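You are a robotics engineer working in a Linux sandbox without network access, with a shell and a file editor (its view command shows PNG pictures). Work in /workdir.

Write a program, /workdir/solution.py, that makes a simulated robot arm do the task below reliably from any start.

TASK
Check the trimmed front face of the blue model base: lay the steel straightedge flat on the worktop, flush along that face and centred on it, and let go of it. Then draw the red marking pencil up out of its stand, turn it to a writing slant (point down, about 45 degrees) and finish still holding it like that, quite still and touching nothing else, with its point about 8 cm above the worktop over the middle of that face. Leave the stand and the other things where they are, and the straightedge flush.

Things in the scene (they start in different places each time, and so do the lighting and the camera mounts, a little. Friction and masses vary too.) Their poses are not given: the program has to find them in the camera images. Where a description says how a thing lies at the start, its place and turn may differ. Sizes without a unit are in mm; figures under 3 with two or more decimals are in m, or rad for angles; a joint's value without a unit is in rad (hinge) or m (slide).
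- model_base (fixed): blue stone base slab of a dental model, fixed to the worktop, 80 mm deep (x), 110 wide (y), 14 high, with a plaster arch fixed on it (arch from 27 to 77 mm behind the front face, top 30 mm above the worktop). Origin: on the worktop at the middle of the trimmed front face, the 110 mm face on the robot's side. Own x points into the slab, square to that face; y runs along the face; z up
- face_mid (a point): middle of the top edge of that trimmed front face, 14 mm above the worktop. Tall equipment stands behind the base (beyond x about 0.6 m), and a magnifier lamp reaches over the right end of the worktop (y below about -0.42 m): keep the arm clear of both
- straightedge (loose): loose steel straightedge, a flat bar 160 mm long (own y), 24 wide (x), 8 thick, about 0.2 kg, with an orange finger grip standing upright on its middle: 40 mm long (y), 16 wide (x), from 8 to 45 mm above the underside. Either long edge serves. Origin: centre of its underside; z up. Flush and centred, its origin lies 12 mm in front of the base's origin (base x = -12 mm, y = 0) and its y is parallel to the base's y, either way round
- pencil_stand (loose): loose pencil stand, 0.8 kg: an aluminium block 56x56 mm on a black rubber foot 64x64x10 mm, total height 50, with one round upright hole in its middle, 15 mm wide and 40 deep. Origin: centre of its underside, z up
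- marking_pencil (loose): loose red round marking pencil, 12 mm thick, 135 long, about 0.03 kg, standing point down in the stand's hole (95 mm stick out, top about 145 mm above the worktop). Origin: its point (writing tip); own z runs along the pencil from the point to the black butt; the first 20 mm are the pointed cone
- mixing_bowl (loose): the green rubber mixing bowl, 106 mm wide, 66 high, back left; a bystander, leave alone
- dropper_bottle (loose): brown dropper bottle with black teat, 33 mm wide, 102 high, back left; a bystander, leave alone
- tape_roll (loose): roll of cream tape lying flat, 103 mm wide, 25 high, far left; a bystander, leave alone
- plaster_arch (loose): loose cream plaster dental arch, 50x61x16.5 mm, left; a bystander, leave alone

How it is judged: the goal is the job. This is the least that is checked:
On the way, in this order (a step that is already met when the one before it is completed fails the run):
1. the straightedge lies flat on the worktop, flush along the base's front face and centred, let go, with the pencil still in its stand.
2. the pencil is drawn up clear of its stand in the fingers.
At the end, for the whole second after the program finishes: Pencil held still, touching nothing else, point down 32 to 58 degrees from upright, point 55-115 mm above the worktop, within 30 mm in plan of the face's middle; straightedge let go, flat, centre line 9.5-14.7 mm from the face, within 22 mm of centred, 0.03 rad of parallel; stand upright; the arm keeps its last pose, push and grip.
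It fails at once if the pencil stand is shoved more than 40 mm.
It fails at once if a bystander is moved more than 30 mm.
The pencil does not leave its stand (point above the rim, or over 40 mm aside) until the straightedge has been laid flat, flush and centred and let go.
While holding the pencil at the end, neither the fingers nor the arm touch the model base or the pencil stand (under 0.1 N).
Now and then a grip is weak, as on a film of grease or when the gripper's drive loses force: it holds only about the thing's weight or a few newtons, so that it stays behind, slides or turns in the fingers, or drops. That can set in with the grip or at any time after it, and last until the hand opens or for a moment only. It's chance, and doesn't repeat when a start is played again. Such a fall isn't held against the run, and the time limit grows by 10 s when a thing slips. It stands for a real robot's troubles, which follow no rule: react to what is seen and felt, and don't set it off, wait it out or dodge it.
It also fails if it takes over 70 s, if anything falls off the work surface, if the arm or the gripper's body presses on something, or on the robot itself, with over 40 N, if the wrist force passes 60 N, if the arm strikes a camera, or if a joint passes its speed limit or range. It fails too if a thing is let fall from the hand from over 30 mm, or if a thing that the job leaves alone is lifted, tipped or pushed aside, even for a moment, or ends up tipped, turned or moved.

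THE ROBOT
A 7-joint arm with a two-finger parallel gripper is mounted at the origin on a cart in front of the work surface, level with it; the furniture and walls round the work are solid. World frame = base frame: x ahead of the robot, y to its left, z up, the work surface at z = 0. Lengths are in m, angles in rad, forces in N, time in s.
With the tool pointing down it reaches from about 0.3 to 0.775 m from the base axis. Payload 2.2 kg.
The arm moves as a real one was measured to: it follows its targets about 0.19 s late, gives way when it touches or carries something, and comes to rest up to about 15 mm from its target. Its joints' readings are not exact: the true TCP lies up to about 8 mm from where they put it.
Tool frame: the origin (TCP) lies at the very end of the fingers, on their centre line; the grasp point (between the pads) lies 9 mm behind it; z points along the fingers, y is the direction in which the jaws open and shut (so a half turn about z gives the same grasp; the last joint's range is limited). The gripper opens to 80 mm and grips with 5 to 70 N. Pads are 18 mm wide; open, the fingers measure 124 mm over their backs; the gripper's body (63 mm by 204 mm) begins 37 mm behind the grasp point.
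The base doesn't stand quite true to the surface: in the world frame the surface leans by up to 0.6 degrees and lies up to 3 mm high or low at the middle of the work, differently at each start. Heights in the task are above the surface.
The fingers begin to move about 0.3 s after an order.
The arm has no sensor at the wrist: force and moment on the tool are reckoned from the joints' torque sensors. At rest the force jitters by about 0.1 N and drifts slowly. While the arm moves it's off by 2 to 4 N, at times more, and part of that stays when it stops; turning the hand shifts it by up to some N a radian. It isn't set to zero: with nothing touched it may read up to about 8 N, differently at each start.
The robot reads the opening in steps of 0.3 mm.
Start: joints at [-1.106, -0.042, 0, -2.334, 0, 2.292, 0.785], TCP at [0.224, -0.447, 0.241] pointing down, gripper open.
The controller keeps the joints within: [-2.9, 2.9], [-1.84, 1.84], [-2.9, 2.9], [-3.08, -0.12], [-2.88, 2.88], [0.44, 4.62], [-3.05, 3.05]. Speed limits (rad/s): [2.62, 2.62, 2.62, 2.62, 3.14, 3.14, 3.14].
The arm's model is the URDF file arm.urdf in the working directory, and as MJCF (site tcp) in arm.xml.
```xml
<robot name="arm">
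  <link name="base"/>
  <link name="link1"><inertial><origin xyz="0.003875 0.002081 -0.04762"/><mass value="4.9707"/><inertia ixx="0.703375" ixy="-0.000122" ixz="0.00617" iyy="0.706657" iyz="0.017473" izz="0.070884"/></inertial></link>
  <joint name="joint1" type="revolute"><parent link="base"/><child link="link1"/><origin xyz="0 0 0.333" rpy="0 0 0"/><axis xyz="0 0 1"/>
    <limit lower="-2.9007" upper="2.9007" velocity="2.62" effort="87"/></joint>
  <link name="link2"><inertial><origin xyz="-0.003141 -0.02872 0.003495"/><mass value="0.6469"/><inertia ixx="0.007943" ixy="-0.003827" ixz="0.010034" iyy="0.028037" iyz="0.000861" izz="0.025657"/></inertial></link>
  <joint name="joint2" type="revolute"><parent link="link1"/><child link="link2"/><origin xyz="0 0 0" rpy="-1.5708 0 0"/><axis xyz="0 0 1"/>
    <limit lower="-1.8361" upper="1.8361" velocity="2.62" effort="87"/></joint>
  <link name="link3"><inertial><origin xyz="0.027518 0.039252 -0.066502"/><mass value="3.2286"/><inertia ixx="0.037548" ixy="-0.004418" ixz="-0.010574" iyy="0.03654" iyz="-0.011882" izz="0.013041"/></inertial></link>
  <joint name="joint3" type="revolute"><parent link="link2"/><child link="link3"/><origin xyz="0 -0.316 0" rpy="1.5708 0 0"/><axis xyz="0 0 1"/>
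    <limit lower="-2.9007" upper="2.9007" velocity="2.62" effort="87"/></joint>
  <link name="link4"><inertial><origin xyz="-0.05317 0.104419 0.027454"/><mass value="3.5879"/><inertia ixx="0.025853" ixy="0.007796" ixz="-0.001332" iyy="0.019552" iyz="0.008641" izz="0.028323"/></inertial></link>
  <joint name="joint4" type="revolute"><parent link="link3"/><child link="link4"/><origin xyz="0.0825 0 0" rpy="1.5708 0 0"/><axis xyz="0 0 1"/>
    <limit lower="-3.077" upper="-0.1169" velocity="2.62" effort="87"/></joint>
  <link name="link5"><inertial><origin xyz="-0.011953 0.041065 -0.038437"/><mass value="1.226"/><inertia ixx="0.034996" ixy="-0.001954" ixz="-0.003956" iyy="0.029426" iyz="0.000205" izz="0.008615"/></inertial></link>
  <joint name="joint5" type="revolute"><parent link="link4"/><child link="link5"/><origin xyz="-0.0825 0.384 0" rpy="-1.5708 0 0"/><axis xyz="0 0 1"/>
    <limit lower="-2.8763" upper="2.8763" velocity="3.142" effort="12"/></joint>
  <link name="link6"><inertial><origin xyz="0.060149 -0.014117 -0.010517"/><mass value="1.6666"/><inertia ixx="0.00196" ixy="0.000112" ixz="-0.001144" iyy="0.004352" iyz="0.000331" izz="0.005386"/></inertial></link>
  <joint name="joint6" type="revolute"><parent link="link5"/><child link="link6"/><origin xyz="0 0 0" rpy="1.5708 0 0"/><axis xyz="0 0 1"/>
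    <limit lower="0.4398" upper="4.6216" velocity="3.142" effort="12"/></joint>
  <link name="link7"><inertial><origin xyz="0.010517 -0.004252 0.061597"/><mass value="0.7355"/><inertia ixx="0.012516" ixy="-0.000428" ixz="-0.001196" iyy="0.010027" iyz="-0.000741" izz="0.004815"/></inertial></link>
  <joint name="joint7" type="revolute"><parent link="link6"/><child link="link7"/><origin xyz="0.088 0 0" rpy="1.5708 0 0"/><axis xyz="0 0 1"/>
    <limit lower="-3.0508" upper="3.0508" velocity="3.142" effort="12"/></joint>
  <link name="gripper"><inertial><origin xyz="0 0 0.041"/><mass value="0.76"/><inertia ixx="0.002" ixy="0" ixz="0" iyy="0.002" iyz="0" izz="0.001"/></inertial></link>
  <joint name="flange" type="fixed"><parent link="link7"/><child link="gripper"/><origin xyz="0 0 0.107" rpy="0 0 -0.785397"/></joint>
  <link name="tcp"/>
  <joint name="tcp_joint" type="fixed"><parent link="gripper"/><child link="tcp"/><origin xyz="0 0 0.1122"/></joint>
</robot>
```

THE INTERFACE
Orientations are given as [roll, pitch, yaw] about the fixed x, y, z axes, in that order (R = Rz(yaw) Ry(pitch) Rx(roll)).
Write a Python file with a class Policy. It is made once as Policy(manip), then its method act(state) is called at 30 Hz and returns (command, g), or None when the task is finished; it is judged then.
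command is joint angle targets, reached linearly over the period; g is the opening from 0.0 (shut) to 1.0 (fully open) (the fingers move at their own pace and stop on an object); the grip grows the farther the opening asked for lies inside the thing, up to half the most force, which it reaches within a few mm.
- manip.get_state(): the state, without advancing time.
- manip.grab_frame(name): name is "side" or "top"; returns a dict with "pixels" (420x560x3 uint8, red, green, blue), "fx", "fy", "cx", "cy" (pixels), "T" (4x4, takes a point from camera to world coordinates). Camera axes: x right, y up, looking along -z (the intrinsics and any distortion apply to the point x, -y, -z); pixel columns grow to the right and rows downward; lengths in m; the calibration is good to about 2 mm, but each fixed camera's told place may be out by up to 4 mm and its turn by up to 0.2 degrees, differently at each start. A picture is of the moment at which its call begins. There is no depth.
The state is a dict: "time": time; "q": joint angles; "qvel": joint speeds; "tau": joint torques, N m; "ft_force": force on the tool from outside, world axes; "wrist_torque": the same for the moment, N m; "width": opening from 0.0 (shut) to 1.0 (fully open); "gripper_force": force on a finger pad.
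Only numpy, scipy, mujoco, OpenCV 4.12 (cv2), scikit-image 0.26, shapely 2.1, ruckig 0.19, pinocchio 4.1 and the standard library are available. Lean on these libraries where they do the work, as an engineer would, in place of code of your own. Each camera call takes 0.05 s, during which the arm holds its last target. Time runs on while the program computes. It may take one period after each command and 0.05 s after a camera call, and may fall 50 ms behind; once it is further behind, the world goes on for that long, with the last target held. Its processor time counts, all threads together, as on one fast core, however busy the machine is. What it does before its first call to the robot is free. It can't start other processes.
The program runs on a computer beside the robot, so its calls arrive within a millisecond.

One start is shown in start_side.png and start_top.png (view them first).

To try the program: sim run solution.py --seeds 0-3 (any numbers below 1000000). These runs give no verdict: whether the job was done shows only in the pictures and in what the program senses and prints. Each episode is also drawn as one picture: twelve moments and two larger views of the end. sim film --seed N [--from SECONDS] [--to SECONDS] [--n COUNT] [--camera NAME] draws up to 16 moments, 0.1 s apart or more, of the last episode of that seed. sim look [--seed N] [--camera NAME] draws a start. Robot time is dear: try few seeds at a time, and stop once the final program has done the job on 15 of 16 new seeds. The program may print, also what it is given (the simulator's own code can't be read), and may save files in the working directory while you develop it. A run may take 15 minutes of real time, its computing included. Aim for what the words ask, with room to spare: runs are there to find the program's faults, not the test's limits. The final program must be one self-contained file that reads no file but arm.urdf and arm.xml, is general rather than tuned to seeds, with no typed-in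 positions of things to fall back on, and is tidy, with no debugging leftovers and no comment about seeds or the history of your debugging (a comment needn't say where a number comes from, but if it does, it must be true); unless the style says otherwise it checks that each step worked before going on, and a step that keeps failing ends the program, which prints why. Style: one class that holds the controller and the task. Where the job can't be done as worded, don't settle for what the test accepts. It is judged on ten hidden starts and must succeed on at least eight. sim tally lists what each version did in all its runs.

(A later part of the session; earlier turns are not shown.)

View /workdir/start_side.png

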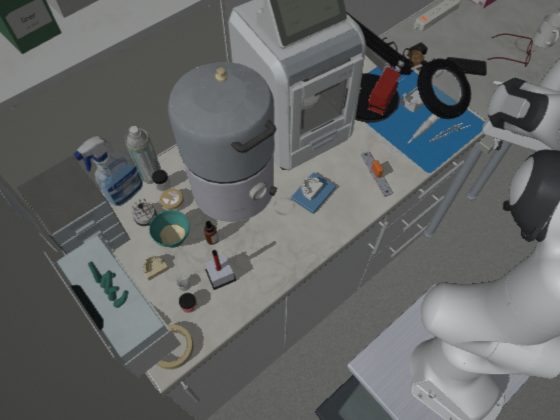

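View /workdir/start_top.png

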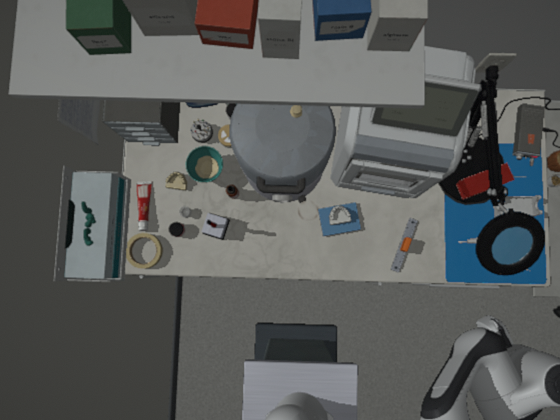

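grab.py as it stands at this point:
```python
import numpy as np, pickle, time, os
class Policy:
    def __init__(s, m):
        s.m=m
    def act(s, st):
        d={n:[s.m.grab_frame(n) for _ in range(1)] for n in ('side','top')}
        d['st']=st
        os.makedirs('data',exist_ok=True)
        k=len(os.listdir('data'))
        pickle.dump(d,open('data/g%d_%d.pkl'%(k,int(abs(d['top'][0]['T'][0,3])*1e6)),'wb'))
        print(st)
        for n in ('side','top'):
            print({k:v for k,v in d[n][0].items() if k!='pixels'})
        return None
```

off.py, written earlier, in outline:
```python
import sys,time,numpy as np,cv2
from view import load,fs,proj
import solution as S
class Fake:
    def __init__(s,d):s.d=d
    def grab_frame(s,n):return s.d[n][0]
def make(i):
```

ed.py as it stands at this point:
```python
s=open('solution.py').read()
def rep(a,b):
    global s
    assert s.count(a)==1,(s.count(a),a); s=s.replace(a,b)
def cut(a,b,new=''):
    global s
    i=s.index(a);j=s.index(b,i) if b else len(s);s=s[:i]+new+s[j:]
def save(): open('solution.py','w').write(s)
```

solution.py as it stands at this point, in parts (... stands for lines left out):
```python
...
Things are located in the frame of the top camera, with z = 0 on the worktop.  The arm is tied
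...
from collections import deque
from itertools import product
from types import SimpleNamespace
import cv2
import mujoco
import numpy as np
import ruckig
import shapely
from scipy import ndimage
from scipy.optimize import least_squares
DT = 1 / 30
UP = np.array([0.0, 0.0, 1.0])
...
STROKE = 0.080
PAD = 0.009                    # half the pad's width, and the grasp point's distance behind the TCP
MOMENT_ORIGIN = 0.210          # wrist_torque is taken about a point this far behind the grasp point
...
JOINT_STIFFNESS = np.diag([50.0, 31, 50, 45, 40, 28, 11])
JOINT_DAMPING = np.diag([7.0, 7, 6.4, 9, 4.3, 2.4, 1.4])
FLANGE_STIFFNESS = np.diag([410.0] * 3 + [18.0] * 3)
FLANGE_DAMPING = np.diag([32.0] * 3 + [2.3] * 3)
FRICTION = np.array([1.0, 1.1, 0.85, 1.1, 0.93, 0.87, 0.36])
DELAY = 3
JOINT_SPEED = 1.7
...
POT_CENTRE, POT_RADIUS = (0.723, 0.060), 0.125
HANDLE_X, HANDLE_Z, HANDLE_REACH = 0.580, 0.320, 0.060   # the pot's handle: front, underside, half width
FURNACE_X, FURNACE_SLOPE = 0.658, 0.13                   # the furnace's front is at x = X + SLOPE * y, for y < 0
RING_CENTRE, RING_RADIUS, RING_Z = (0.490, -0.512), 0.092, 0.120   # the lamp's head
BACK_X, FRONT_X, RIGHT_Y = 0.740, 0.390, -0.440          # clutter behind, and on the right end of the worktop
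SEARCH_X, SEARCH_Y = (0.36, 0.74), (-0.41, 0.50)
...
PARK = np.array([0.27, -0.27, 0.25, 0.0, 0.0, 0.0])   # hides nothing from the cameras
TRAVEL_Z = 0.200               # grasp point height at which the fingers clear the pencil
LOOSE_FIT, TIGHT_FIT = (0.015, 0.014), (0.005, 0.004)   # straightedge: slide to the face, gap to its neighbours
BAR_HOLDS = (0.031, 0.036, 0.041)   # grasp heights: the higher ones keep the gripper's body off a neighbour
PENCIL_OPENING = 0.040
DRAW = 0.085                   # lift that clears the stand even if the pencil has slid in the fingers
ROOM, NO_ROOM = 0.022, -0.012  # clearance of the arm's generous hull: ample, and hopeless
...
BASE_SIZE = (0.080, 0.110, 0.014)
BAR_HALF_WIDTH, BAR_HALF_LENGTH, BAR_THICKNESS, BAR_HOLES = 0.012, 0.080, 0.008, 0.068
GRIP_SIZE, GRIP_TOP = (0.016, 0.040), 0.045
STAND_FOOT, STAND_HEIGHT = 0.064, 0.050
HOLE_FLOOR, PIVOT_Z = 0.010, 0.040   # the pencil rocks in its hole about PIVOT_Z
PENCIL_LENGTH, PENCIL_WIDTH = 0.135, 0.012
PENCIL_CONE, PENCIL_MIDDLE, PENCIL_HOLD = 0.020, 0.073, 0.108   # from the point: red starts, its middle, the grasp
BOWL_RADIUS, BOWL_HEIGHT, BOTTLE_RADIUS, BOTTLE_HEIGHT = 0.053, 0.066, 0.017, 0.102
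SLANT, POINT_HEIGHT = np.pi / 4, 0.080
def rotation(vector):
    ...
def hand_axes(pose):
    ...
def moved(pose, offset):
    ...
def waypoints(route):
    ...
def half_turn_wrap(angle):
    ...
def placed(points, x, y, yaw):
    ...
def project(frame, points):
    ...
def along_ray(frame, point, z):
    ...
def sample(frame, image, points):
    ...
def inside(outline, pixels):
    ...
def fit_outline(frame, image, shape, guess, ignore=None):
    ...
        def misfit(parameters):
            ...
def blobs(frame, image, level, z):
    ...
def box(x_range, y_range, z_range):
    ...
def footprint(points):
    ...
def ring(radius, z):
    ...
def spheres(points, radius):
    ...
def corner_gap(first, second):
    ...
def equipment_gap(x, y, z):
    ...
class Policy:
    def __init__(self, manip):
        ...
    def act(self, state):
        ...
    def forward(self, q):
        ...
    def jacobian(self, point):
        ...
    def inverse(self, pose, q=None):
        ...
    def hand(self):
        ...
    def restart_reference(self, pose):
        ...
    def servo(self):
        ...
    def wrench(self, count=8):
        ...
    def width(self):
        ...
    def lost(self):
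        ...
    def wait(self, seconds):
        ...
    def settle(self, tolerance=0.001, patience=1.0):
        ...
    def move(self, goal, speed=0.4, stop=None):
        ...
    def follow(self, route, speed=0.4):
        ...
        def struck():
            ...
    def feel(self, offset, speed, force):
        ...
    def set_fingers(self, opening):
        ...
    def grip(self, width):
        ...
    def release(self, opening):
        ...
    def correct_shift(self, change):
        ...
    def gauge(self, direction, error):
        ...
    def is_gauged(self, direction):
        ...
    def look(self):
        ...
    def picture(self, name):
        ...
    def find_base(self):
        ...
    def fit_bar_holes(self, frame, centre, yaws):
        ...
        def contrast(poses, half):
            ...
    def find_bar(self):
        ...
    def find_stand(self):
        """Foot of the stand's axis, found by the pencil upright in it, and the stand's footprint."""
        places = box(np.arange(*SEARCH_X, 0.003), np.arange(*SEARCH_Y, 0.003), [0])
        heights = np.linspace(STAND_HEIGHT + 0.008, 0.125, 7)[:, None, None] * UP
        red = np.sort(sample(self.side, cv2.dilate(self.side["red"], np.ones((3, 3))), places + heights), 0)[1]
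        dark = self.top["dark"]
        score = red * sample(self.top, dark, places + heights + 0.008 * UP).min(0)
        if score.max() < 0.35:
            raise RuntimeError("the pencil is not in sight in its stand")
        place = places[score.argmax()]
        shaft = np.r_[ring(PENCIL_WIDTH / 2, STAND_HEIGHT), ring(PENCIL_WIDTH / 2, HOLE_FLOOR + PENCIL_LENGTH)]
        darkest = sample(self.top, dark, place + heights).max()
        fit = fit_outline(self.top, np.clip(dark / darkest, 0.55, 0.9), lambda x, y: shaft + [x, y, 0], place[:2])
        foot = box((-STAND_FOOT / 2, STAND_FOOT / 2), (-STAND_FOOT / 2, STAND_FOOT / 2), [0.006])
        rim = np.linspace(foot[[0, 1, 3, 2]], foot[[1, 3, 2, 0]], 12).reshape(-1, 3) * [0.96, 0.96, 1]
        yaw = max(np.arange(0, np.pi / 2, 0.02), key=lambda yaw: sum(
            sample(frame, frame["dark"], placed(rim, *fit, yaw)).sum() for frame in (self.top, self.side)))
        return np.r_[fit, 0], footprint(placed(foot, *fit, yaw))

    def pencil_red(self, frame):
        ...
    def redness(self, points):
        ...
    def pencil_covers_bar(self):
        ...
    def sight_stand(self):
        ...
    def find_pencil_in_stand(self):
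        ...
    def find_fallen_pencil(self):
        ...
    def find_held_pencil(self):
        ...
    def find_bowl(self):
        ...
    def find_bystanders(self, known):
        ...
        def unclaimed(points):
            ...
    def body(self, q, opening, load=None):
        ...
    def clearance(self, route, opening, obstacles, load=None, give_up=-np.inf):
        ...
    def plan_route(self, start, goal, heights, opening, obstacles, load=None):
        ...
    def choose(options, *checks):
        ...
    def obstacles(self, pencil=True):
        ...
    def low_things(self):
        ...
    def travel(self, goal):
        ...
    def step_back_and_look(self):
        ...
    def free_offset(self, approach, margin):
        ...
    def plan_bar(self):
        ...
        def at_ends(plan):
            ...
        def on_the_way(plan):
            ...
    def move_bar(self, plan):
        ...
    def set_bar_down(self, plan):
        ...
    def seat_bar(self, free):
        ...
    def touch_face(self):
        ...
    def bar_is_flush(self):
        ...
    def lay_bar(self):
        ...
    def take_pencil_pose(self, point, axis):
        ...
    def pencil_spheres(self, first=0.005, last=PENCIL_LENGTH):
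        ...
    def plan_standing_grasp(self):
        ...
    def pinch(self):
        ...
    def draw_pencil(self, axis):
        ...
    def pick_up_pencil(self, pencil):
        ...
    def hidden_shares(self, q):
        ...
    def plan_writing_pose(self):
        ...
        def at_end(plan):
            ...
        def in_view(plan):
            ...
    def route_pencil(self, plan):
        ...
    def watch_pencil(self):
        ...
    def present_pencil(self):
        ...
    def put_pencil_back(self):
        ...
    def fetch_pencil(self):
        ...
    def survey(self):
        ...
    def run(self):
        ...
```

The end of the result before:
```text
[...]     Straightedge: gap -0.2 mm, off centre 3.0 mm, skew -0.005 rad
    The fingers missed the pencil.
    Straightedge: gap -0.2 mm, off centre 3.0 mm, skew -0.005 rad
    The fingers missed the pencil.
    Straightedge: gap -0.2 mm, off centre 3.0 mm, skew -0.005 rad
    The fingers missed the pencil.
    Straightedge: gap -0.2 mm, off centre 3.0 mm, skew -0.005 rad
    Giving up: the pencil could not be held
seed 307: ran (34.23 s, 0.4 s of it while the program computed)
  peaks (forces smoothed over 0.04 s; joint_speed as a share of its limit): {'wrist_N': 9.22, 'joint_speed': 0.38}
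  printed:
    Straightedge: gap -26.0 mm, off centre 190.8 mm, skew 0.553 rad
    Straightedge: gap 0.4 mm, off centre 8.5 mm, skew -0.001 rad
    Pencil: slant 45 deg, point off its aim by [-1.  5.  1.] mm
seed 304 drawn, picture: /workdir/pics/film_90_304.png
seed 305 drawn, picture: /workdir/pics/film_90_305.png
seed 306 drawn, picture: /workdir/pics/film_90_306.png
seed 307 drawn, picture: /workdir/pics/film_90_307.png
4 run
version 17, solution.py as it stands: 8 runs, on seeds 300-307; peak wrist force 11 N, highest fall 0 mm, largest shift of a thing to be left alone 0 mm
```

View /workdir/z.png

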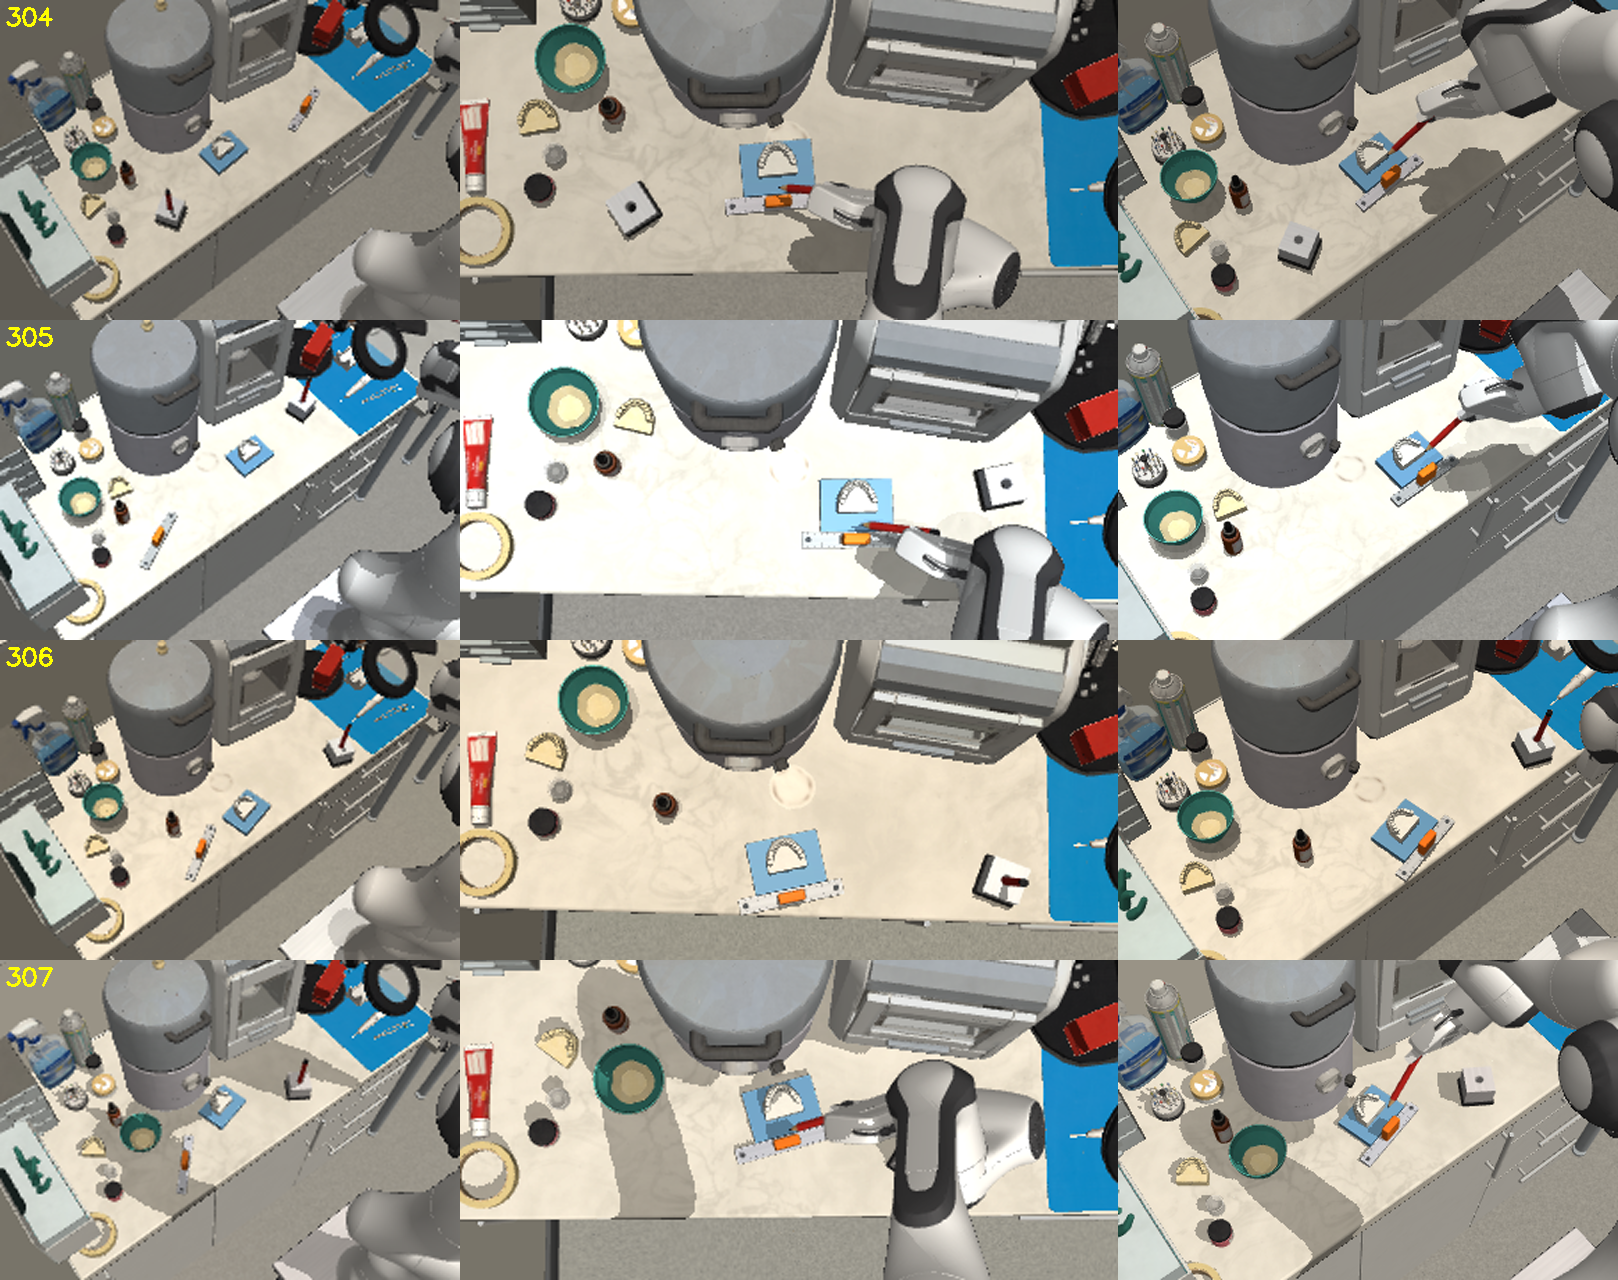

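```bash
cd /workdir && sim film --seed 306 --from 32 --to 44 --n 16 --camera side; sim run grab.py --seeds 306 >/dev/null; python - <<'E'
from off import *
p=make(len(fs)-1);p.survey();print(fs[-1],p.bar,p.side_correction,p.shift,p.stand,p.upright_look,p.face,p.face_yaw)
p.ungauged*=0;print(p.plan_standing_grasp())
ims=[]
for f in(p.top,p.side):
    c=proj(f,p.stand+[0,0,.07]).astype(int)-30;im=cv2.resize(f['pixels'][c[1]:c[1]+60,c[0]:c[0]+60],None,fx=10,fy=10,interpolation=0)
    for z in(.05,.145):cv2.polylines(im,[((proj(f,S.ring(.006,z)+p.stand)-c+.5)*10).astype('i4')],True,(0,255,0),1)
    ims.append(im)
cv2.imwrite('z.png',np.hstack(ims)[...,::-1])
E
```

View /workdir/z.png

```text
picture: /workdir/pics/part_5_306.png
data/g45_416719.pkl (array([0.4478, 0.1641, 0.    ]), np.float64(0.5470862366160807)) [0.0051 0.0064 0.    ] [0.002  0.0026 0.    ] [0.4361 0.162  0.    ] (array([0., 0., 0.]), np.float32(0.0)) [ 0.4263 -0.0114  0.    ] 0.2365659815616014
[ 0.4361  0.162   0.118   0.     -0.35   -0.6   ]
```

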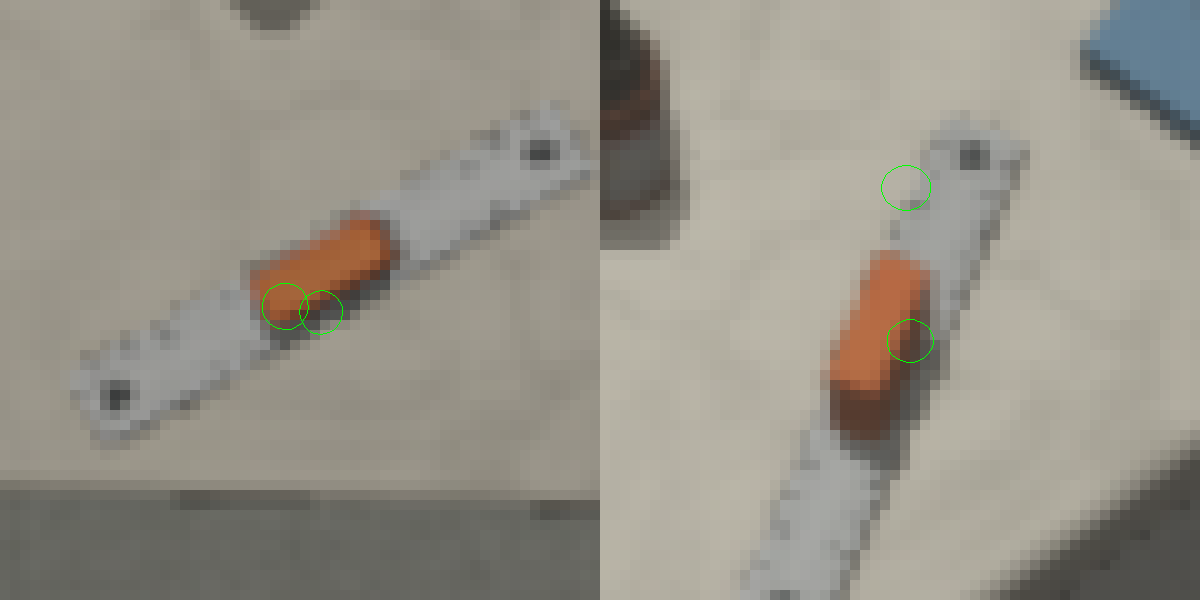

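```bash
cd /workdir && sim run grab.py --seeds 400-459 | tail -1; cat > st.py <<'E'
from off import *
UP=S.UP
for i in range(len(fs)):
    p=make(i)
    try:p.survey()
    except RuntimeError as e: print(i,'FAIL',e);continue
    places = S.box(np.arange(*S.SEARCH_X, 0.003), np.arange(*S.SEARCH_Y, 0.003), [0])
    heights = np.linspace(S.STAND_HEIGHT + 0.008, 0.125, 7)[:, None, None] * UP
    red = np.sort(S.sample(p.side, cv2.dilate(p.pencil_red(p.side), np.ones((3, 3))), places + heights), 0)[1]
    dk=S.sample(p.top, p.top['dark'], places + heights + 0.008 * UP).min(0);sc=red*dk;k=sc.argmax();o=np.linalg.norm(places-places[k],axis=1)>.02
    print(i,'stand',p.stand[:2],'best',places[k,:2],'%.2f (red %.2f dk %.2f) next %.2f'%(sc[k],red[k],dk[k],sc[o].max()),places[o][sc[o].argmax(),:2],'look %.2f'%p.upright_look[1],p.upright_look[0][:2])
E
python st.py
```

```text
60 run
0 stand [ 0.5398 -0.3041] best [ 0.537 -0.299] 0.96 (red 1.00 dk 0.96) next 0.25 [ 0.627 -0.407] look 0.96 [0.   0.01]
1 stand [ 0.5503 -0.26  ] best [ 0.549 -0.257] 0.98 (red 1.00 dk 0.98) next 0.45 [ 0.621 -0.407] look 0.91 [0. 0.]
2 stand [ 0.527  -0.2884] best [ 0.525 -0.284] 0.96 (red 1.00 dk 0.96) next 0.22 [ 0.627 -0.407] look 0.93 [-0.03  0.01]
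3 stand [ 0.534  -0.2235] best [ 0.534 -0.221] 0.91 (red 1.00 dk 0.91) next 0.37 [ 0.624 -0.401] look 0.97 [-0.01  0.03]
4 stand [ 0.539 -0.198] best [ 0.537 -0.194] 0.97 (red 1.00 dk 0.97) next 0.30 [ 0.618 -0.41 ] look 0.93 [-0.01  0.03]
5 stand [0.4313 0.3311] best [0.432 0.328] 0.90 (red 0.97 dk 0.93) next 0.32 [ 0.615 -0.41 ] look 0.91 [-0.02  0.01]
6 stand [0.5064 0.1676] best [0.504 0.166] 0.73 (red 1.00 dk 0.73) next 0.17 [ 0.627 -0.41 ] look 0.85 [-0.01  0.01]
7 stand [ 0.5507 -0.2133] best [ 0.549 -0.209] 0.87 (red 0.90 dk 0.97) next 0.25 [ 0.627 -0.404] look 0.75 [-0.02  0.02]
8 stand [0.5297 0.1138] best [0.528 0.112] 0.93 (red 1.00 dk 0.93) next 0.28 [ 0.639 -0.41 ] look 0.87 [-0.02  0.01]
9 stand [0.4651 0.2415] best [0.462 0.241] 0.73 (red 0.85 dk 0.85) next 0.24 [ 0.621 -0.407] look 0.75 [-0.02  0.04]
10 stand [ 0.4955 -0.3289] best [ 0.495 -0.326] 0.94 (red 1.00 dk 0.94) next 0.21 [ 0.621 -0.407] look 0.90 [-0.01  0.  ]
11 stand [0.4507 0.1138] best [0.45  0.112] 0.94 (red 1.00 dk 0.94) next 0.30 [ 0.615 -0.404] look 0.80 [-0.03  0.  ]
12 stand [ 0.5195 -0.3283] best [ 0.519 -0.326] 0.97 (red 1.00 dk 0.97) next 0.27 [ 0.627 -0.407] look 0.90 [-0.01  0.04]
13 stand [0.4624 0.2895] best [0.462 0.286] 0.93 (red 1.00 dk 0.93) next 0.25 [ 0.624 -0.41 ] look 0.94 [-0.01  0.  ]
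14 stand [0.5291 0.2223] best [0.525 0.22 ] 0.70 (red 1.00 dk 0.70) next 0.29 [ 0.615 -0.41 ] look 0.94 [-0.01  0.  ]
15 stand [ 0.454  -0.3172] best [ 0.453 -0.314] 0.84 (red 1.00 dk 0.84) next 0.12 [ 0.63  -0.404] look 0.95 [-0.01  0.01]
16 stand [0.5684 0.1784] best [0.567 0.178] 0.77 (red 1.00 dk 0.77) next 0.24 [ 0.618 -0.41 ] look 0.84 [-0.02  0.01]
17 stand [0.4788 0.2816] best [0.477 0.28 ] 0.93 (red 1.00 dk 0.93) next 0.37 [ 0.624 -0.401] look 0.93 [-0.02  0.02]
18 stand [ 0.4657 -0.2853] best [ 0.465 -0.281] 0.96 (red 1.00 dk 0.96) next 0.24 [ 0.624 -0.41 ] look 0.91 [-0.01  0.01]
19 stand [0.5274 0.2667] best [0.525 0.265] 0.77 (red 1.00 dk 0.77) next 0.31 [ 0.621 -0.407] look 0.91 [0. 0.]
20 stand [0.5345 0.2278] best [0.534 0.226] 0.88 (red 1.00 dk 0.88) next 0.12 [0.618 0.214] look 0.98 [-0.01 -0.01]
21 stand [0.4532 0.1367] best [0.453 0.133] 0.72 (red 1.00 dk 0.72) next 0.31 [ 0.633 -0.407] look 0.84 [ 0.03 -0.04]
22 stand [0.5267 0.2023] best [0.525 0.202] 0.86 (red 1.00 dk 0.86) next 0.31 [ 0.627 -0.407] look 0.84 [-0.02  0.02]
23 stand [ 0.462  -0.3212] best [ 0.462 -0.32 ] 0.88 (red 1.00 dk 0.88) next 0.28 [ 0.627 -0.404] look 0.98 [0.01 0.01]
24 stand [ 0.466  -0.3187] best [ 0.465 -0.314] 0.89 (red 1.00 dk 0.89) next 0.48 [ 0.618 -0.404] look 0.89 [-0.01  0.  ]
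25 stand [ 0.5194 -0.2507] best [ 0.519 -0.245] 0.73 (red 1.00 dk 0.73) next 0.21 [ 0.621 -0.404] look 0.93 [-0.01  0.02]
26 stand [0.4838 0.1114] best [0.48  0.112] 0.75 (red 1.00 dk 0.75) next 0.20 [ 0.615 -0.407] look 0.87 [-0.03  0.01]
27 stand [ 0.5479 -0.3481] best [ 0.546 -0.344] 0.98 (red 1.00 dk 0.98) next 0.28 [ 0.63 -0.41] look 0.84 [-0.02 -0.01]
28 stand [ 0.5144 -0.3331] best [ 0.513 -0.329] 0.98 (red 1.00 dk 0.98) next 0.24 [ 0.624 -0.41 ] look 0.85 [-0.01  0.  ]
29 stand [0.5785 0.1971] best [0.576 0.196] 0.80 (red 1.00 dk 0.80) next 0.38 [ 0.618 -0.41 ] look 0.88 [0.   0.01]
30 stand [ 0.4386 -0.3222] best [ 0.438 -0.32 ] 0.98 (red 1.00 dk 0.98) next 0.40 [ 0.621 -0.41 ] look 0.90 [-0.01  0.  ]
31 stand [ 0.4559 -0.2902] best [ 0.456 -0.287] 0.97 (red 1.00 dk 0.97) next 0.24 [ 0.63 -0.41] look 0.93 [0. 0.]
32 stand [0.4483 0.1484] best [0.447 0.145] 0.91 (red 0.99 dk 0.92) next 0.52 [ 0.621 -0.407] look 0.72 [-0.01 -0.04]
33 stand [ 0.499  -0.2962] best [ 0.498 -0.293] 0.98 (red 1.00 dk 0.98) next 0.52 [ 0.624 -0.407] look 0.94 [-0.01  0.01]
34 stand [0.4622 0.264 ] best [0.462 0.265] 0.68 (red 1.00 dk 0.68) next 0.12 [ 0.621 -0.41 ] look 0.74 [0.01 0.02]
35 stand [0.5226 0.1451] best [0.519 0.145] 0.69 (red 1.00 dk 0.69) next 0.14 [ 0.621 -0.404] look 0.98 [-0.04  0.02]
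36 stand [ 0.4574 -0.2072] best [ 0.456 -0.203] 0.78 (red 1.00 dk 0.78) next 0.23 [ 0.621 -0.41 ] look 0.92 [-0.03  0.04]
37 stand [ 0.4593 -0.2834] best [ 0.459 -0.281] 0.97 (red 1.00 dk 0.97) next 0.42 [ 0.63 -0.41] look 0.93 [-0.01  0.01]
38 stand [0.5889 0.2191] best [0.588 0.217] 0.80 (red 0.99 dk 0.80) next 0.18 [ 0.624 -0.407] look 0.89 [0.   0.02]
39 stand [0.4889 0.1762] best [0.489 0.175] 0.84 (red 0.99 dk 0.84) next 0.26 [ 0.624 -0.404] look 0.79 [-0.01  0.  ]
40 stand [0.6066 0.2193] best [0.606 0.22 ] 0.79 (red 1.00 dk 0.79) next 0.11 [ 0.621 -0.41 ] look 0.86 [0.   0.03]
41 stand [0.5753 0.2433] best [0.576 0.244] 0.78 (red 0.96 dk 0.81) next 0.19 [ 0.621 -0.41 ] look 0.83 [0.01 0.04]
42 stand [ 0.5284 -0.2193] best [ 0.525 -0.215] 0.73 (red 1.00 dk 0.73) next 0.09 [ 0.627 -0.404] look 0.92 [-0.05  0.06]
43 stand [ 0.4988 -0.2935] best [ 0.498 -0.29 ] 0.98 (red 1.00 dk 0.98) next 0.29 [ 0.627 -0.41 ] look 0.91 [-0.02 -0.01]
44 stand [ 0.4595 -0.2988] best [ 0.459 -0.299] 0.81 (red 1.00 dk 0.81) next 0.26 [ 0.627 -0.41 ] look 0.83 [-0.01  0.01]
45 stand [0.4361 0.162 ] best [ 0.444 -0.32 ] 0.36 (red 0.46 dk 0.78) next 0.20 [ 0.624 -0.41 ] look 0.00 [0. 0.]
46 stand [ 0.5207 -0.2356] best [ 0.519 -0.23 ] 0.78 (red 1.00 dk 0.78) next 0.34 [ 0.525 -0.251] look 0.97 [-0.02  0.03]
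47 stand [0.4431 0.286 ] best [0.441 0.283] 0.91 (red 1.00 dk 0.91) next 0.18 [ 0.63  -0.404] look 0.95 [0. 0.]
48 stand [0.4443 0.1853] best [0.444 0.184] 0.71 (red 1.00 dk 0.71) next 0.39 [ 0.624 -0.41 ] look 0.91 [0. 0.]
49 stand [0.473  0.1312] best [0.471 0.13 ] 0.68 (red 1.00 dk 0.68) next 0.13 [ 0.624 -0.404] look 0.95 [0.02 0.03]
50 stand [0.4569 0.2499] best [0.456 0.247] 0.88 (red 0.92 dk 0.95) next 0.34 [ 0.618 -0.407] look 0.86 [0.   0.01]
51 stand [0.4641 0.1644] best [0.462 0.163] 0.91 (red 1.00 dk 0.91) next 0.17 [ 0.624 -0.41 ] look 0.85 [ 0.   -0.01]
52 stand [0.454  0.2041] best [0.453 0.202] 0.92 (red 1.00 dk 0.92) next 0.41 [ 0.627 -0.41 ] look 0.86 [0. 0.]
53 stand [0.5554 0.1465] best [0.555 0.145] 0.93 (red 1.00 dk 0.93) next 0.28 [ 0.63  -0.404] look 0.90 [-0.02  0.02]
54 stand [ 0.5425 -0.3046] best [ 0.54  -0.299] 0.77 (red 1.00 dk 0.77) next 0.16 [ 0.621 -0.407] look 0.96 [0.   0.02]
55 stand [ 0.5329 -0.3315] best [ 0.531 -0.329] 0.95 (red 1.00 dk 0.95) next 0.21 [ 0.624 -0.404] look 0.92 [0. 0.]
56 stand [0.4413 0.1447] best [0.441 0.142] 0.89 (red 1.00 dk 0.89) next 0.53 [ 0.615 -0.41 ] look 0.84 [-0.03 -0.02]
57 stand [ 0.5082 -0.2302] best [ 0.507 -0.227] 0.97 (red 1.00 dk 0.97) next 0.35 [ 0.621 -0.398] look 0.95 [-0.02  0.02]
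58 stand [ 0.5557 -0.2584] best [ 0.555 -0.254] 0.94 (red 1.00 dk 0.94) next 0.26 [ 0.636 -0.41 ] look 0.93 [-0.02  0.04]
59 stand [ 0.4856 -0.2835] best [ 0.486 -0.281] 0.96 (red 1.00 dk 0.96) next 0.29 [ 0.624 -0.41 ] look 0.89 [-0.01  0.  ]
60 stand [0.4435 0.1917] best [0.441 0.19 ] 0.71 (red 1.00 dk 0.71) next 0.15 [ 0.63 -0.41] look 0.76 [-0.01 -0.02]
61 stand [ 0.5424 -0.3579] best [ 0.54  -0.353] 0.96 (red 1.00 dk 0.96) next 0.22 [ 0.624 -0.404] look 0.90 [0. 0.]
62 stand [ 0.5016 -0.3446] best [ 0.501 -0.341] 0.83 (red 1.00 dk 0.83) next 0.23 [ 0.618 -0.41 ] look 0.90 [-0.01  0.  ]
63 stand [0.4954 0.1556] best [0.495 0.154] 0.84 (red 1.00 dk 0.84) next 0.19 [ 0.636 -0.401] look 0.84 [0. 0.]
64 stand [ 0.5167 -0.2179] best [ 0.516 -0.215] 0.96 (red 1.00 dk 0.96) next 0.49 [ 0.621 -0.407] look 0.89 [-0.01  0.  ]
65 stand [ 0.4641 -0.2955] best [ 0.462 -0.29 ] 0.74 (red 1.00 dk 0.74) next 0.15 [ 0.624 -0.407] look 0.97 [-0.02  0.01]
66 stand [0.4726 0.2695] best [0.471 0.268] 0.93 (red 0.99 dk 0.94) next 0.33 [ 0.624 -0.407] look 0.85 [0.01 0.02]
67 stand [ 0.4802 -0.3513] best [ 0.48  -0.347] 0.97 (red 1.00 dk 0.97) next 0.39 [ 0.624 -0.41 ] look 0.88 [-0.02  0.02]
68 stand [ 0.5122 -0.2321] best [ 0.51  -0.227] 0.94 (red 1.00 dk 0.94) next 0.44 [ 0.618 -0.41 ] look 0.92 [-0.03  0.01]
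69 stand [0.4363 0.2528] best [0.435 0.25 ] 0.75 (red 1.00 dk 0.75) next 0.22 [ 0.618 -0.41 ] look 0.91 [0.02 0.  ]
70 stand [ 0.52   -0.3378] best [ 0.519 -0.335] 0.73 (red 1.00 dk 0.73) next 0.16 [ 0.627 -0.404] look 0.86 [-0.02  0.  ]
71 stand [0.4573 0.24  ] best [0.456 0.238] 0.95 (red 1.00 dk 0.95) next 0.29 [ 0.621 -0.41 ] look 0.93 [-0.01 -0.01]
72 stand [ 0.456  -0.3354] best [ 0.456 -0.332] 0.79 (red 1.00 dk 0.79) next 0.16 [ 0.621 -0.41 ] look 0.92 [-0.02  0.03]
73 stand [0.445  0.2822] best [0.444 0.28 ] 0.92 (red 1.00 dk 0.92) next 0.36 [ 0.627 -0.407] look 0.96 [-0.01  0.  ]
74 stand [0.4559 0.2641] best [0.456 0.262] 0.94 (red 1.00 dk 0.94) next 0.24 [ 0.612 -0.407] look 0.95 [0. 0.]
75 stand [ 0.4614 -0.2302] best [ 0.459 -0.227] 0.73 (red 1.00 dk 0.73) next 0.18 [ 0.621 -0.41 ] look 0.93 [-0.03  0.04]
76 stand [ 0.4897 -0.2282] best [ 0.489 -0.227] 0.82 (red 1.00 dk 0.82) next 0.31 [ 0.615 -0.41 ] look 0.98 [-0.02  0.02]
77 stand [0.425  0.3284] best [0.426 0.328] 0.92 (red 1.00 dk 0.92) next 0.27 [ 0.627 -0.404] look 0.92 [0.01 0.02]
78 stand [0.4297 0.1782] best [0.429 0.175] 0.67 (red 0.99 dk 0.67) next 0.22 [ 0.606 -0.41 ] look 0.86 [-0.01 -0.01]
79 stand [ 0.5409 -0.2534] best [ 0.54  -0.251] 0.96 (red 1.00 dk 0.96) next 0.29 [ 0.63  -0.398] look 0.96 [-0.01  0.02]
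80 stand [ 0.4757 -0.2748] best [ 0.474 -0.272] 0.95 (red 1.00 dk 0.95) next 0.35 [ 0.63  -0.407] look 0.80 [-0.01  0.01]
81 stand [0.544  0.2239] best [0.543 0.223] 0.90 (red 1.00 dk 0.90) next 0.31 [ 0.63  -0.407] look 0.87 [0.01 0.02]
82 stand [0.4999 0.1777] best [0.501 0.175] 0.85 (red 0.99 dk 0.86) next 0.31 [ 0.621 -0.41 ] look 0.81 [0.   0.01]
83 stand [ 0.4695 -0.1854] best [ 0.468 -0.182] 0.73 (red 1.00 dk 0.73) next 0.21 [ 0.459 -0.164] look 0.93 [-0.03  0.05]
84 stand [0.5253 0.1053] best [0.522 0.106] 0.87 (red 1.00 dk 0.87) next 0.18 [ 0.63  -0.407] look 0.86 [-0.02  0.02]
85 stand [0.4985 0.2422] best [0.498 0.241] 0.92 (red 1.00 dk 0.92) next 0.40 [ 0.618 -0.41 ] look 0.86 [0. 0.]
86 stand [ 0.4718 -0.2098] best [ 0.471 -0.206] 0.98 (red 1.00 dk 0.98) next 0.38 [ 0.624 -0.407] look 0.89 [-0.03  0.03]
87 stand [ 0.5162 -0.3048] best [ 0.516 -0.308] 0.75 (red 1.00 dk 0.75) next 0.29 [ 0.51  -0.287] look 0.97 [-0.01  0.01]
88 stand [0.5065 0.1302] best [0.504 0.13 ] 0.74 (red 1.00 dk 0.74) next 0.18 [ 0.648 -0.41 ] look 0.85 [-0.02  0.02]
89 stand [ 0.5134 -0.3435] best [ 0.51  -0.338] 0.77 (red 1.00 dk 0.77) next 0.17 [ 0.624 -0.407] look 0.92 [-0.03  0.02]
90 stand [0.4571 0.2456] best [0.456 0.244] 0.79 (red 1.00 dk 0.79) next 0.52 [ 0.618 -0.41 ] look 0.94 [0. 0.]
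91 stand [0.4321 0.2427] best [0.432 0.241] 0.87 (red 0.97 dk 0.89) next 0.46 [ 0.621 -0.404] look 0.74 [0. 0.]
92 stand [ 0.4504 -0.2648] best [ 0.45  -0.263] 0.96 (red 1.00 dk 0.96) next 0.35 [ 0.627 -0.41 ] look 0.93 [0. 0.]
93 stand [ 0.4976 -0.3366] best [ 0.498 -0.335] 0.95 (red 1.00 dk 0.95) next 0.34 [ 0.492 -0.314] look 0.92 [0.   0.02]
94 stand [0.4335 0.2517] best [0.435 0.25 ] 0.90 (red 1.00 dk 0.90) next 0.33 [ 0.618 -0.41 ] look 0.83 [0.01 0.02]
95 stand [ 0.4876 -0.2423] best [ 0.486 -0.239] 0.68 (red 1.00 dk 0.68) next 0.12 [ 0.618 -0.407] look 0.95 [-0.04  0.05]
96 stand [ 0.4977 -0.2841] best [ 0.495 -0.278] 0.73 (red 1.00 dk 0.73) next 0.16 [ 0.624 -0.41 ] look 0.97 [-0.03  0.03]
97 stand [ 0.4791 -0.2825] best [ 0.477 -0.278] 0.97 (red 1.00 dk 0.97) next 0.24 [ 0.627 -0.41 ] look 0.96 [-0.01  0.02]
98 stand [ 0.4399 -0.2544] best [ 0.438 -0.251] 0.73 (red 1.00 dk 0.73) next 0.19 [ 0.618 -0.407] look 0.89 [-0.01  0.01]
99 stand [ 0.4728 -0.2906] best [ 0.471 -0.287] 0.73 (red 1.00 dk 0.73) next 0.15 [ 0.612 -0.41 ] look 0.84 [-0.04  0.02]
100 stand [0.4737 0.1035] best [0.471 0.103] 0.73 (red 1.00 dk 0.73) next 0.17 [ 0.621 -0.41 ] look 0.87 [-0.04 -0.02]
101 stand [ 0.4631 -0.3386] best [ 0.462 -0.335] 0.97 (red 1.00 dk 0.97) next 0.39 [ 0.627 -0.41 ] look 0.89 [-0.01 -0.01]
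102 stand [0.4572 0.1136] best [0.456 0.112] 0.93 (red 1.00 dk 0.93) next 0.33 [ 0.624 -0.404] look 0.96 [-0.04 -0.01]
103 stand [ 0.4403 -0.2826] best [ 0.441 -0.281] 0.95 (red 1.00 dk 0.95) next 0.43 [ 0.618 -0.404] look 0.90 [-0.02 -0.01]
104 stand [ 0.5022 -0.2256] best [ 0.501 -0.221] 0.96 (red 1.00 dk 0.96) next 0.29 [ 0.618 -0.41 ] look 0.92 [-0.03  0.02]
105 stand [ 0.4494 -0.2074] best [ 0.45  -0.209] 0.92 (red 1.00 dk 0.92) next 0.42 [ 0.624 -0.407] look 0.98 [-0.01  0.03]
```

```bash
cd /workdir && python - <<'E'
from off import *
ims=[]
for i in (45,32,91):
  p=make(i);p.survey();st=np.array([.444,-.32,0]) if i==45 else p.stand;row=[]
  for f in(p.top,p.side):
    c=proj(f,st+[0,0,.07]).astype(int)-25;cr=lambda a:cv2.resize(a[c[1]:c[1]+50,c[0]:c[0]+50],None,fx=7,fy=7,interpolation=0)
    row+=[cr(f['pixels']),cr(np.dstack([f['red']*255]*3).astype('u1'))]
  print([f['pixels'][tuple(proj(f,st+[0,0,z]).round().astype(int)[::-1]+[0,d])].tolist() for z in(.06,.08,.1,.12) for d in(-1,0,1)])
  ims.append(np.hstack(row))
cv2.imwrite('z.png',np.vstack(ims)[...,::-1])
E
```

View /workdir/z.png

```text
[[92, 85, 84], [78, 69, 69], [79, 69, 69], [91, 84, 83], [78, 68, 68], [81, 71, 72], [113, 103, 98], [79, 68, 68], [76, 67, 68], [85, 77, 76], [75, 65, 67], [74, 65, 66]]
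[[64, 46, 46], [64, 43, 42], [68, 50, 51], [65, 47, 46], [63, 43, 43], [67, 51, 51], [63, 46, 45], [63, 44, 43], [68, 52, 52], [56, 44, 44], [51, 42, 42], [68, 59, 59]]
[[78, 57, 55], [78, 59, 56], [103, 91, 89], [77, 56, 55], [82, 63, 61], [120, 115, 114], [76, 56, 53], [79, 59, 57], [95, 80, 78], [59, 57, 56], [70, 63, 61], [120, 114, 110]]
```

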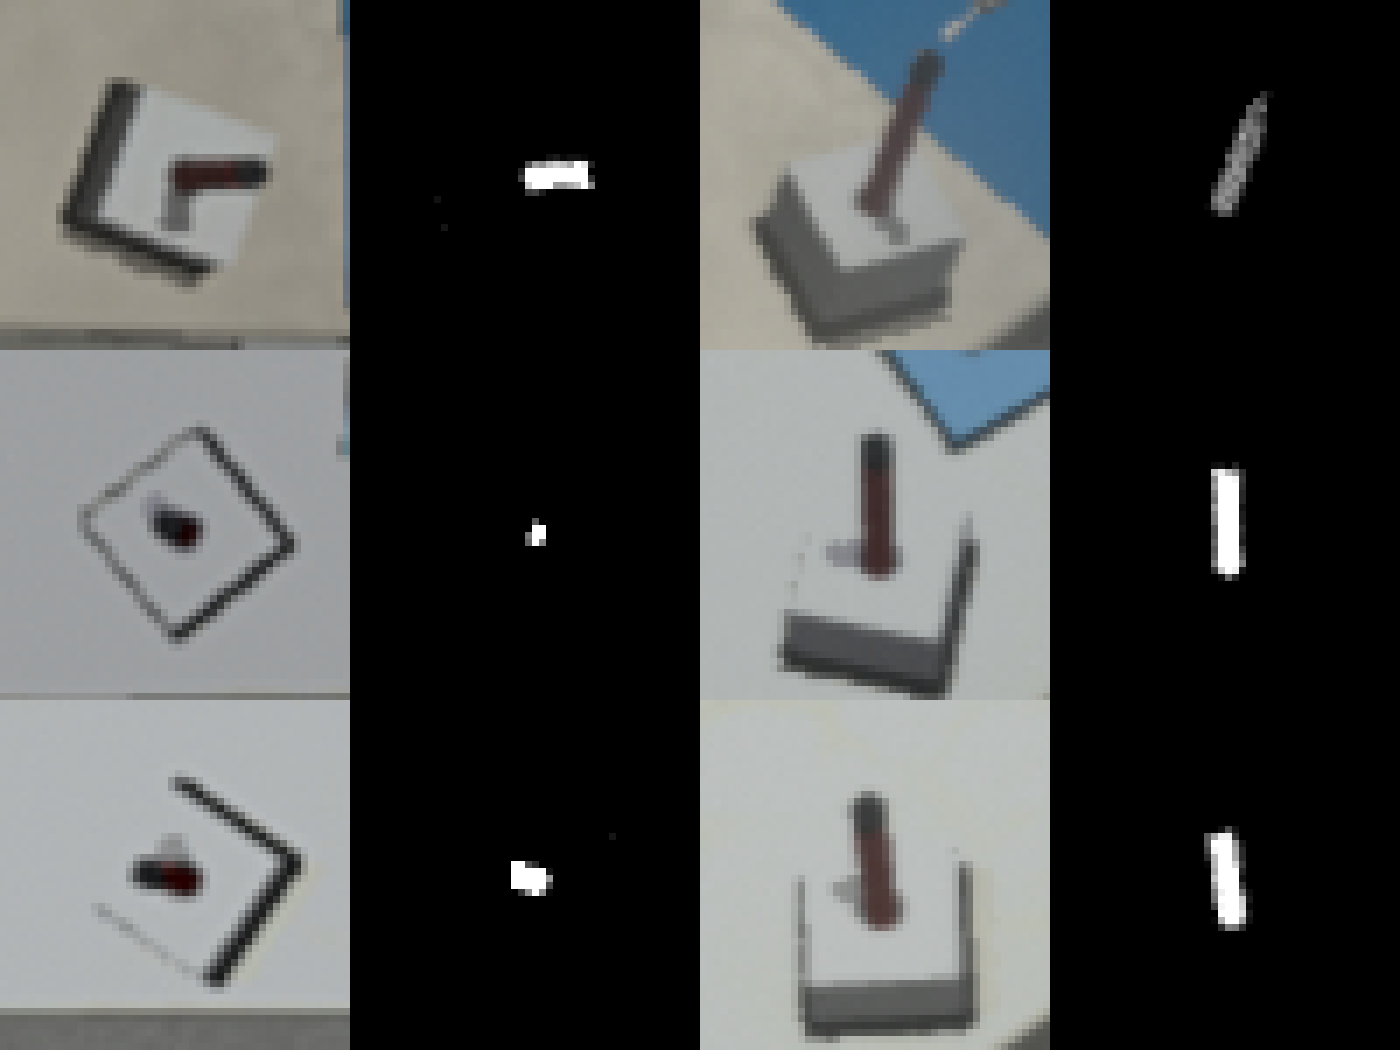

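```bash
cd /workdir && python - <<'E'
from off import *
R=[]
for i in range(len(fs)):
    d=load(i);R.append([np.percentile(d[n][0]['pixels'][::4,::4,1],q) for n in('top','side') for q in(.5,50,95)])
R=np.array(R);print(np.percentile(R,[0,5,25,50,75,95,100],axis=0));print(R[[44,45]])
E
```

```text
[[  8.495  87.    139.     12.     79.    144.   ]
 [  9.     90.    146.25   14.     82.    158.   ]
 [ 11.     97.    158.     16.     88.    174.   ]
 [ 13.    102.    166.5    18.     93.25  182.   ]
 [ 20.    105.    175.     25.     98.    196.   ]
 [ 27.    111.    182.     31.75  109.    214.   ]
 [ 33.    113.    186.     35.    122.    222.   ]]
[[ 10.  91. 146.  32.  89. 174.]
 [ 15.  97. 152.  31.  85. 173.]]
```

```bash
cd /workdir && cat > t7.py <<'E'
from ed import rep,cut,save
cut('''        heights = np.linspace(STAND_HEIGHT + 0.008''','''        place = places[score.argmax()]''','''        places = places[(equipment_gap(*places.T) > 0.015) & (np.linalg.norm(places - self.bar[0], axis=1) > 0.04)]
        heights = np.linspace(STAND_HEIGHT + 0.008, 0.125, 7)[:, None, None] * UP
        red, thin = (np.sort(sample(self.side, cv2.dilate(image, np.ones((3, 3))), places + heights), 0)[1]
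                     for image in (self.pencil_red(self.side), self.side["dark"]))
        dark = self.top["dark"]
        score = np.sqrt(red) * np.minimum(thin / 0.3, 1) * sample(self.top, dark, places + heights + 0.008 * UP).min(0)
        self.dbg=(score.max(),score[np.linalg.norm(places-places[score.argmax()],axis=1)>.03].max(),red[score.argmax()],thin[score.argmax()])
        if score.max() < 0.2:
            raise RuntimeError("the pencil is not in sight in its stand")
''')
save()
E
python t7.py; cat > aug.py <<'E'
from off import *
import copy
from multiprocessing import Pool
def one(i):
    out=[];ref=None
    for name,ft,fsd in [('raw',None,None),('dim',(.75,0),(.75,0)),('haze',(.85,25),(.85,25)),('bright',(1.2,0),(1.2,0)),('desat','d','d')]:
        p=make(i)
        for n,f in(('top',ft),('side',fsd)):
            px=p.manip.d[n][0]['pixels'].astype(float)
            if f=='d': px=.7*px+.3*px.mean(2,keepdims=True)
            elif f: px=px*f[0]+f[1]
            p.manip.d[n][0]['pixels']=np.clip(px,0,255).astype('u1')
        try: p.survey()
        except RuntimeError as e: out.append((i,name,str(e)));continue
        v=dict(face=p.face[:2],fy=p.face_yaw*.1,bar=p.bar[0],by=S.half_turn_wrap(p.bar[1]-(ref['b1'] if ref else p.bar[1]))*.1,stand=p.stand,bowl=p.bystanders[-2][:2],bottle=p.bystanders[-1][:2],sc=p.side_correction)
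        if ref is None: ref=dict(v,b1=p.bar[1])
        e={k:round(float(np.linalg.norm(v[k]-ref[k]))*1e3,1) for k in v}
        out.append((i,name,e,np.round(getattr(p,'dbg',[0]*4),2),round(float(p.upright_look[1]),2),len(p.bystanders),p.stand[:2]))
    return out
if __name__=='__main__':
    R=sum(Pool(4).map(one,range(len(fs))),[])
    for r in R:
        if len(r)==3 or max(r[2].values())>3.5 or (r[3][0]>0 and (r[3][0]<.45 or r[3][1]>.45*r[3][0])) or r[4]<.4: print(r)
    ok=[r for r in R if len(r)>3]
    print({k:np.percentile([r[2][k] for r in ok if r[1]!='raw'],[95,100]).round(1).tolist() for k in ok[0][2]});print(np.percentile([r[3] for r in ok],[0,5,50,95,100],axis=0))
E
time OMP_NUM_THREADS=1 python aug.py
```

```text
(45, 'dim', {'face': 0.0, 'fy': 0.0, 'bar': 0.0, 'by': 0.0, 'stand': 0.0, 'bowl': 0.0, 'bottle': 0.0, 'sc': 0.0}, array([0.52, 0.03, 0.4 , 0.41], dtype=float32), 0.37, 3, array([ 0.4468, -0.3254]))
(45, 'haze', {'face': 0.0, 'fy': 0.0, 'bar': 0.0, 'by': 0.0, 'stand': 0.1, 'bowl': 3.0, 'bottle': 0.0, 'sc': 0.0}, array([0.41, 0.02, 0.34, 0.32], dtype=float32), 0.3, 3, array([ 0.4468, -0.3254]))
(45, 'desat', {'face': 0.0, 'fy': 0.0, 'bar': 0.0, 'by': 0.0, 'stand': 0.0, 'bowl': 0.0, 'bottle': 0.0, 'sc': 0.0}, array([0.5 , 0.02, 0.38, 0.4 ], dtype=float32), 0.31, 3, array([ 0.4468, -0.3255]))
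{'face': [0.1, 0.2], 'fy': [0.1, 0.3], 'bar': [0.0, 0.0], 'by': [0.0, 0.1], 'stand': [0.1, 1.1], 'bowl': [3.0, 3.0], 'bottle': [0.0, 3.0], 'sc': [0.1, 0.3]}
[[0.41   0.     0.34   0.32  ]
 [0.63   0.01   0.8445 0.6045]
 [0.83   0.09   1.     0.81  ]
 [0.97   0.25   1.     0.92  ]
 [0.98   0.34   1.     0.95  ]]

real	0m38.883s
user	2m20.100s
sys	0m4.433s
```

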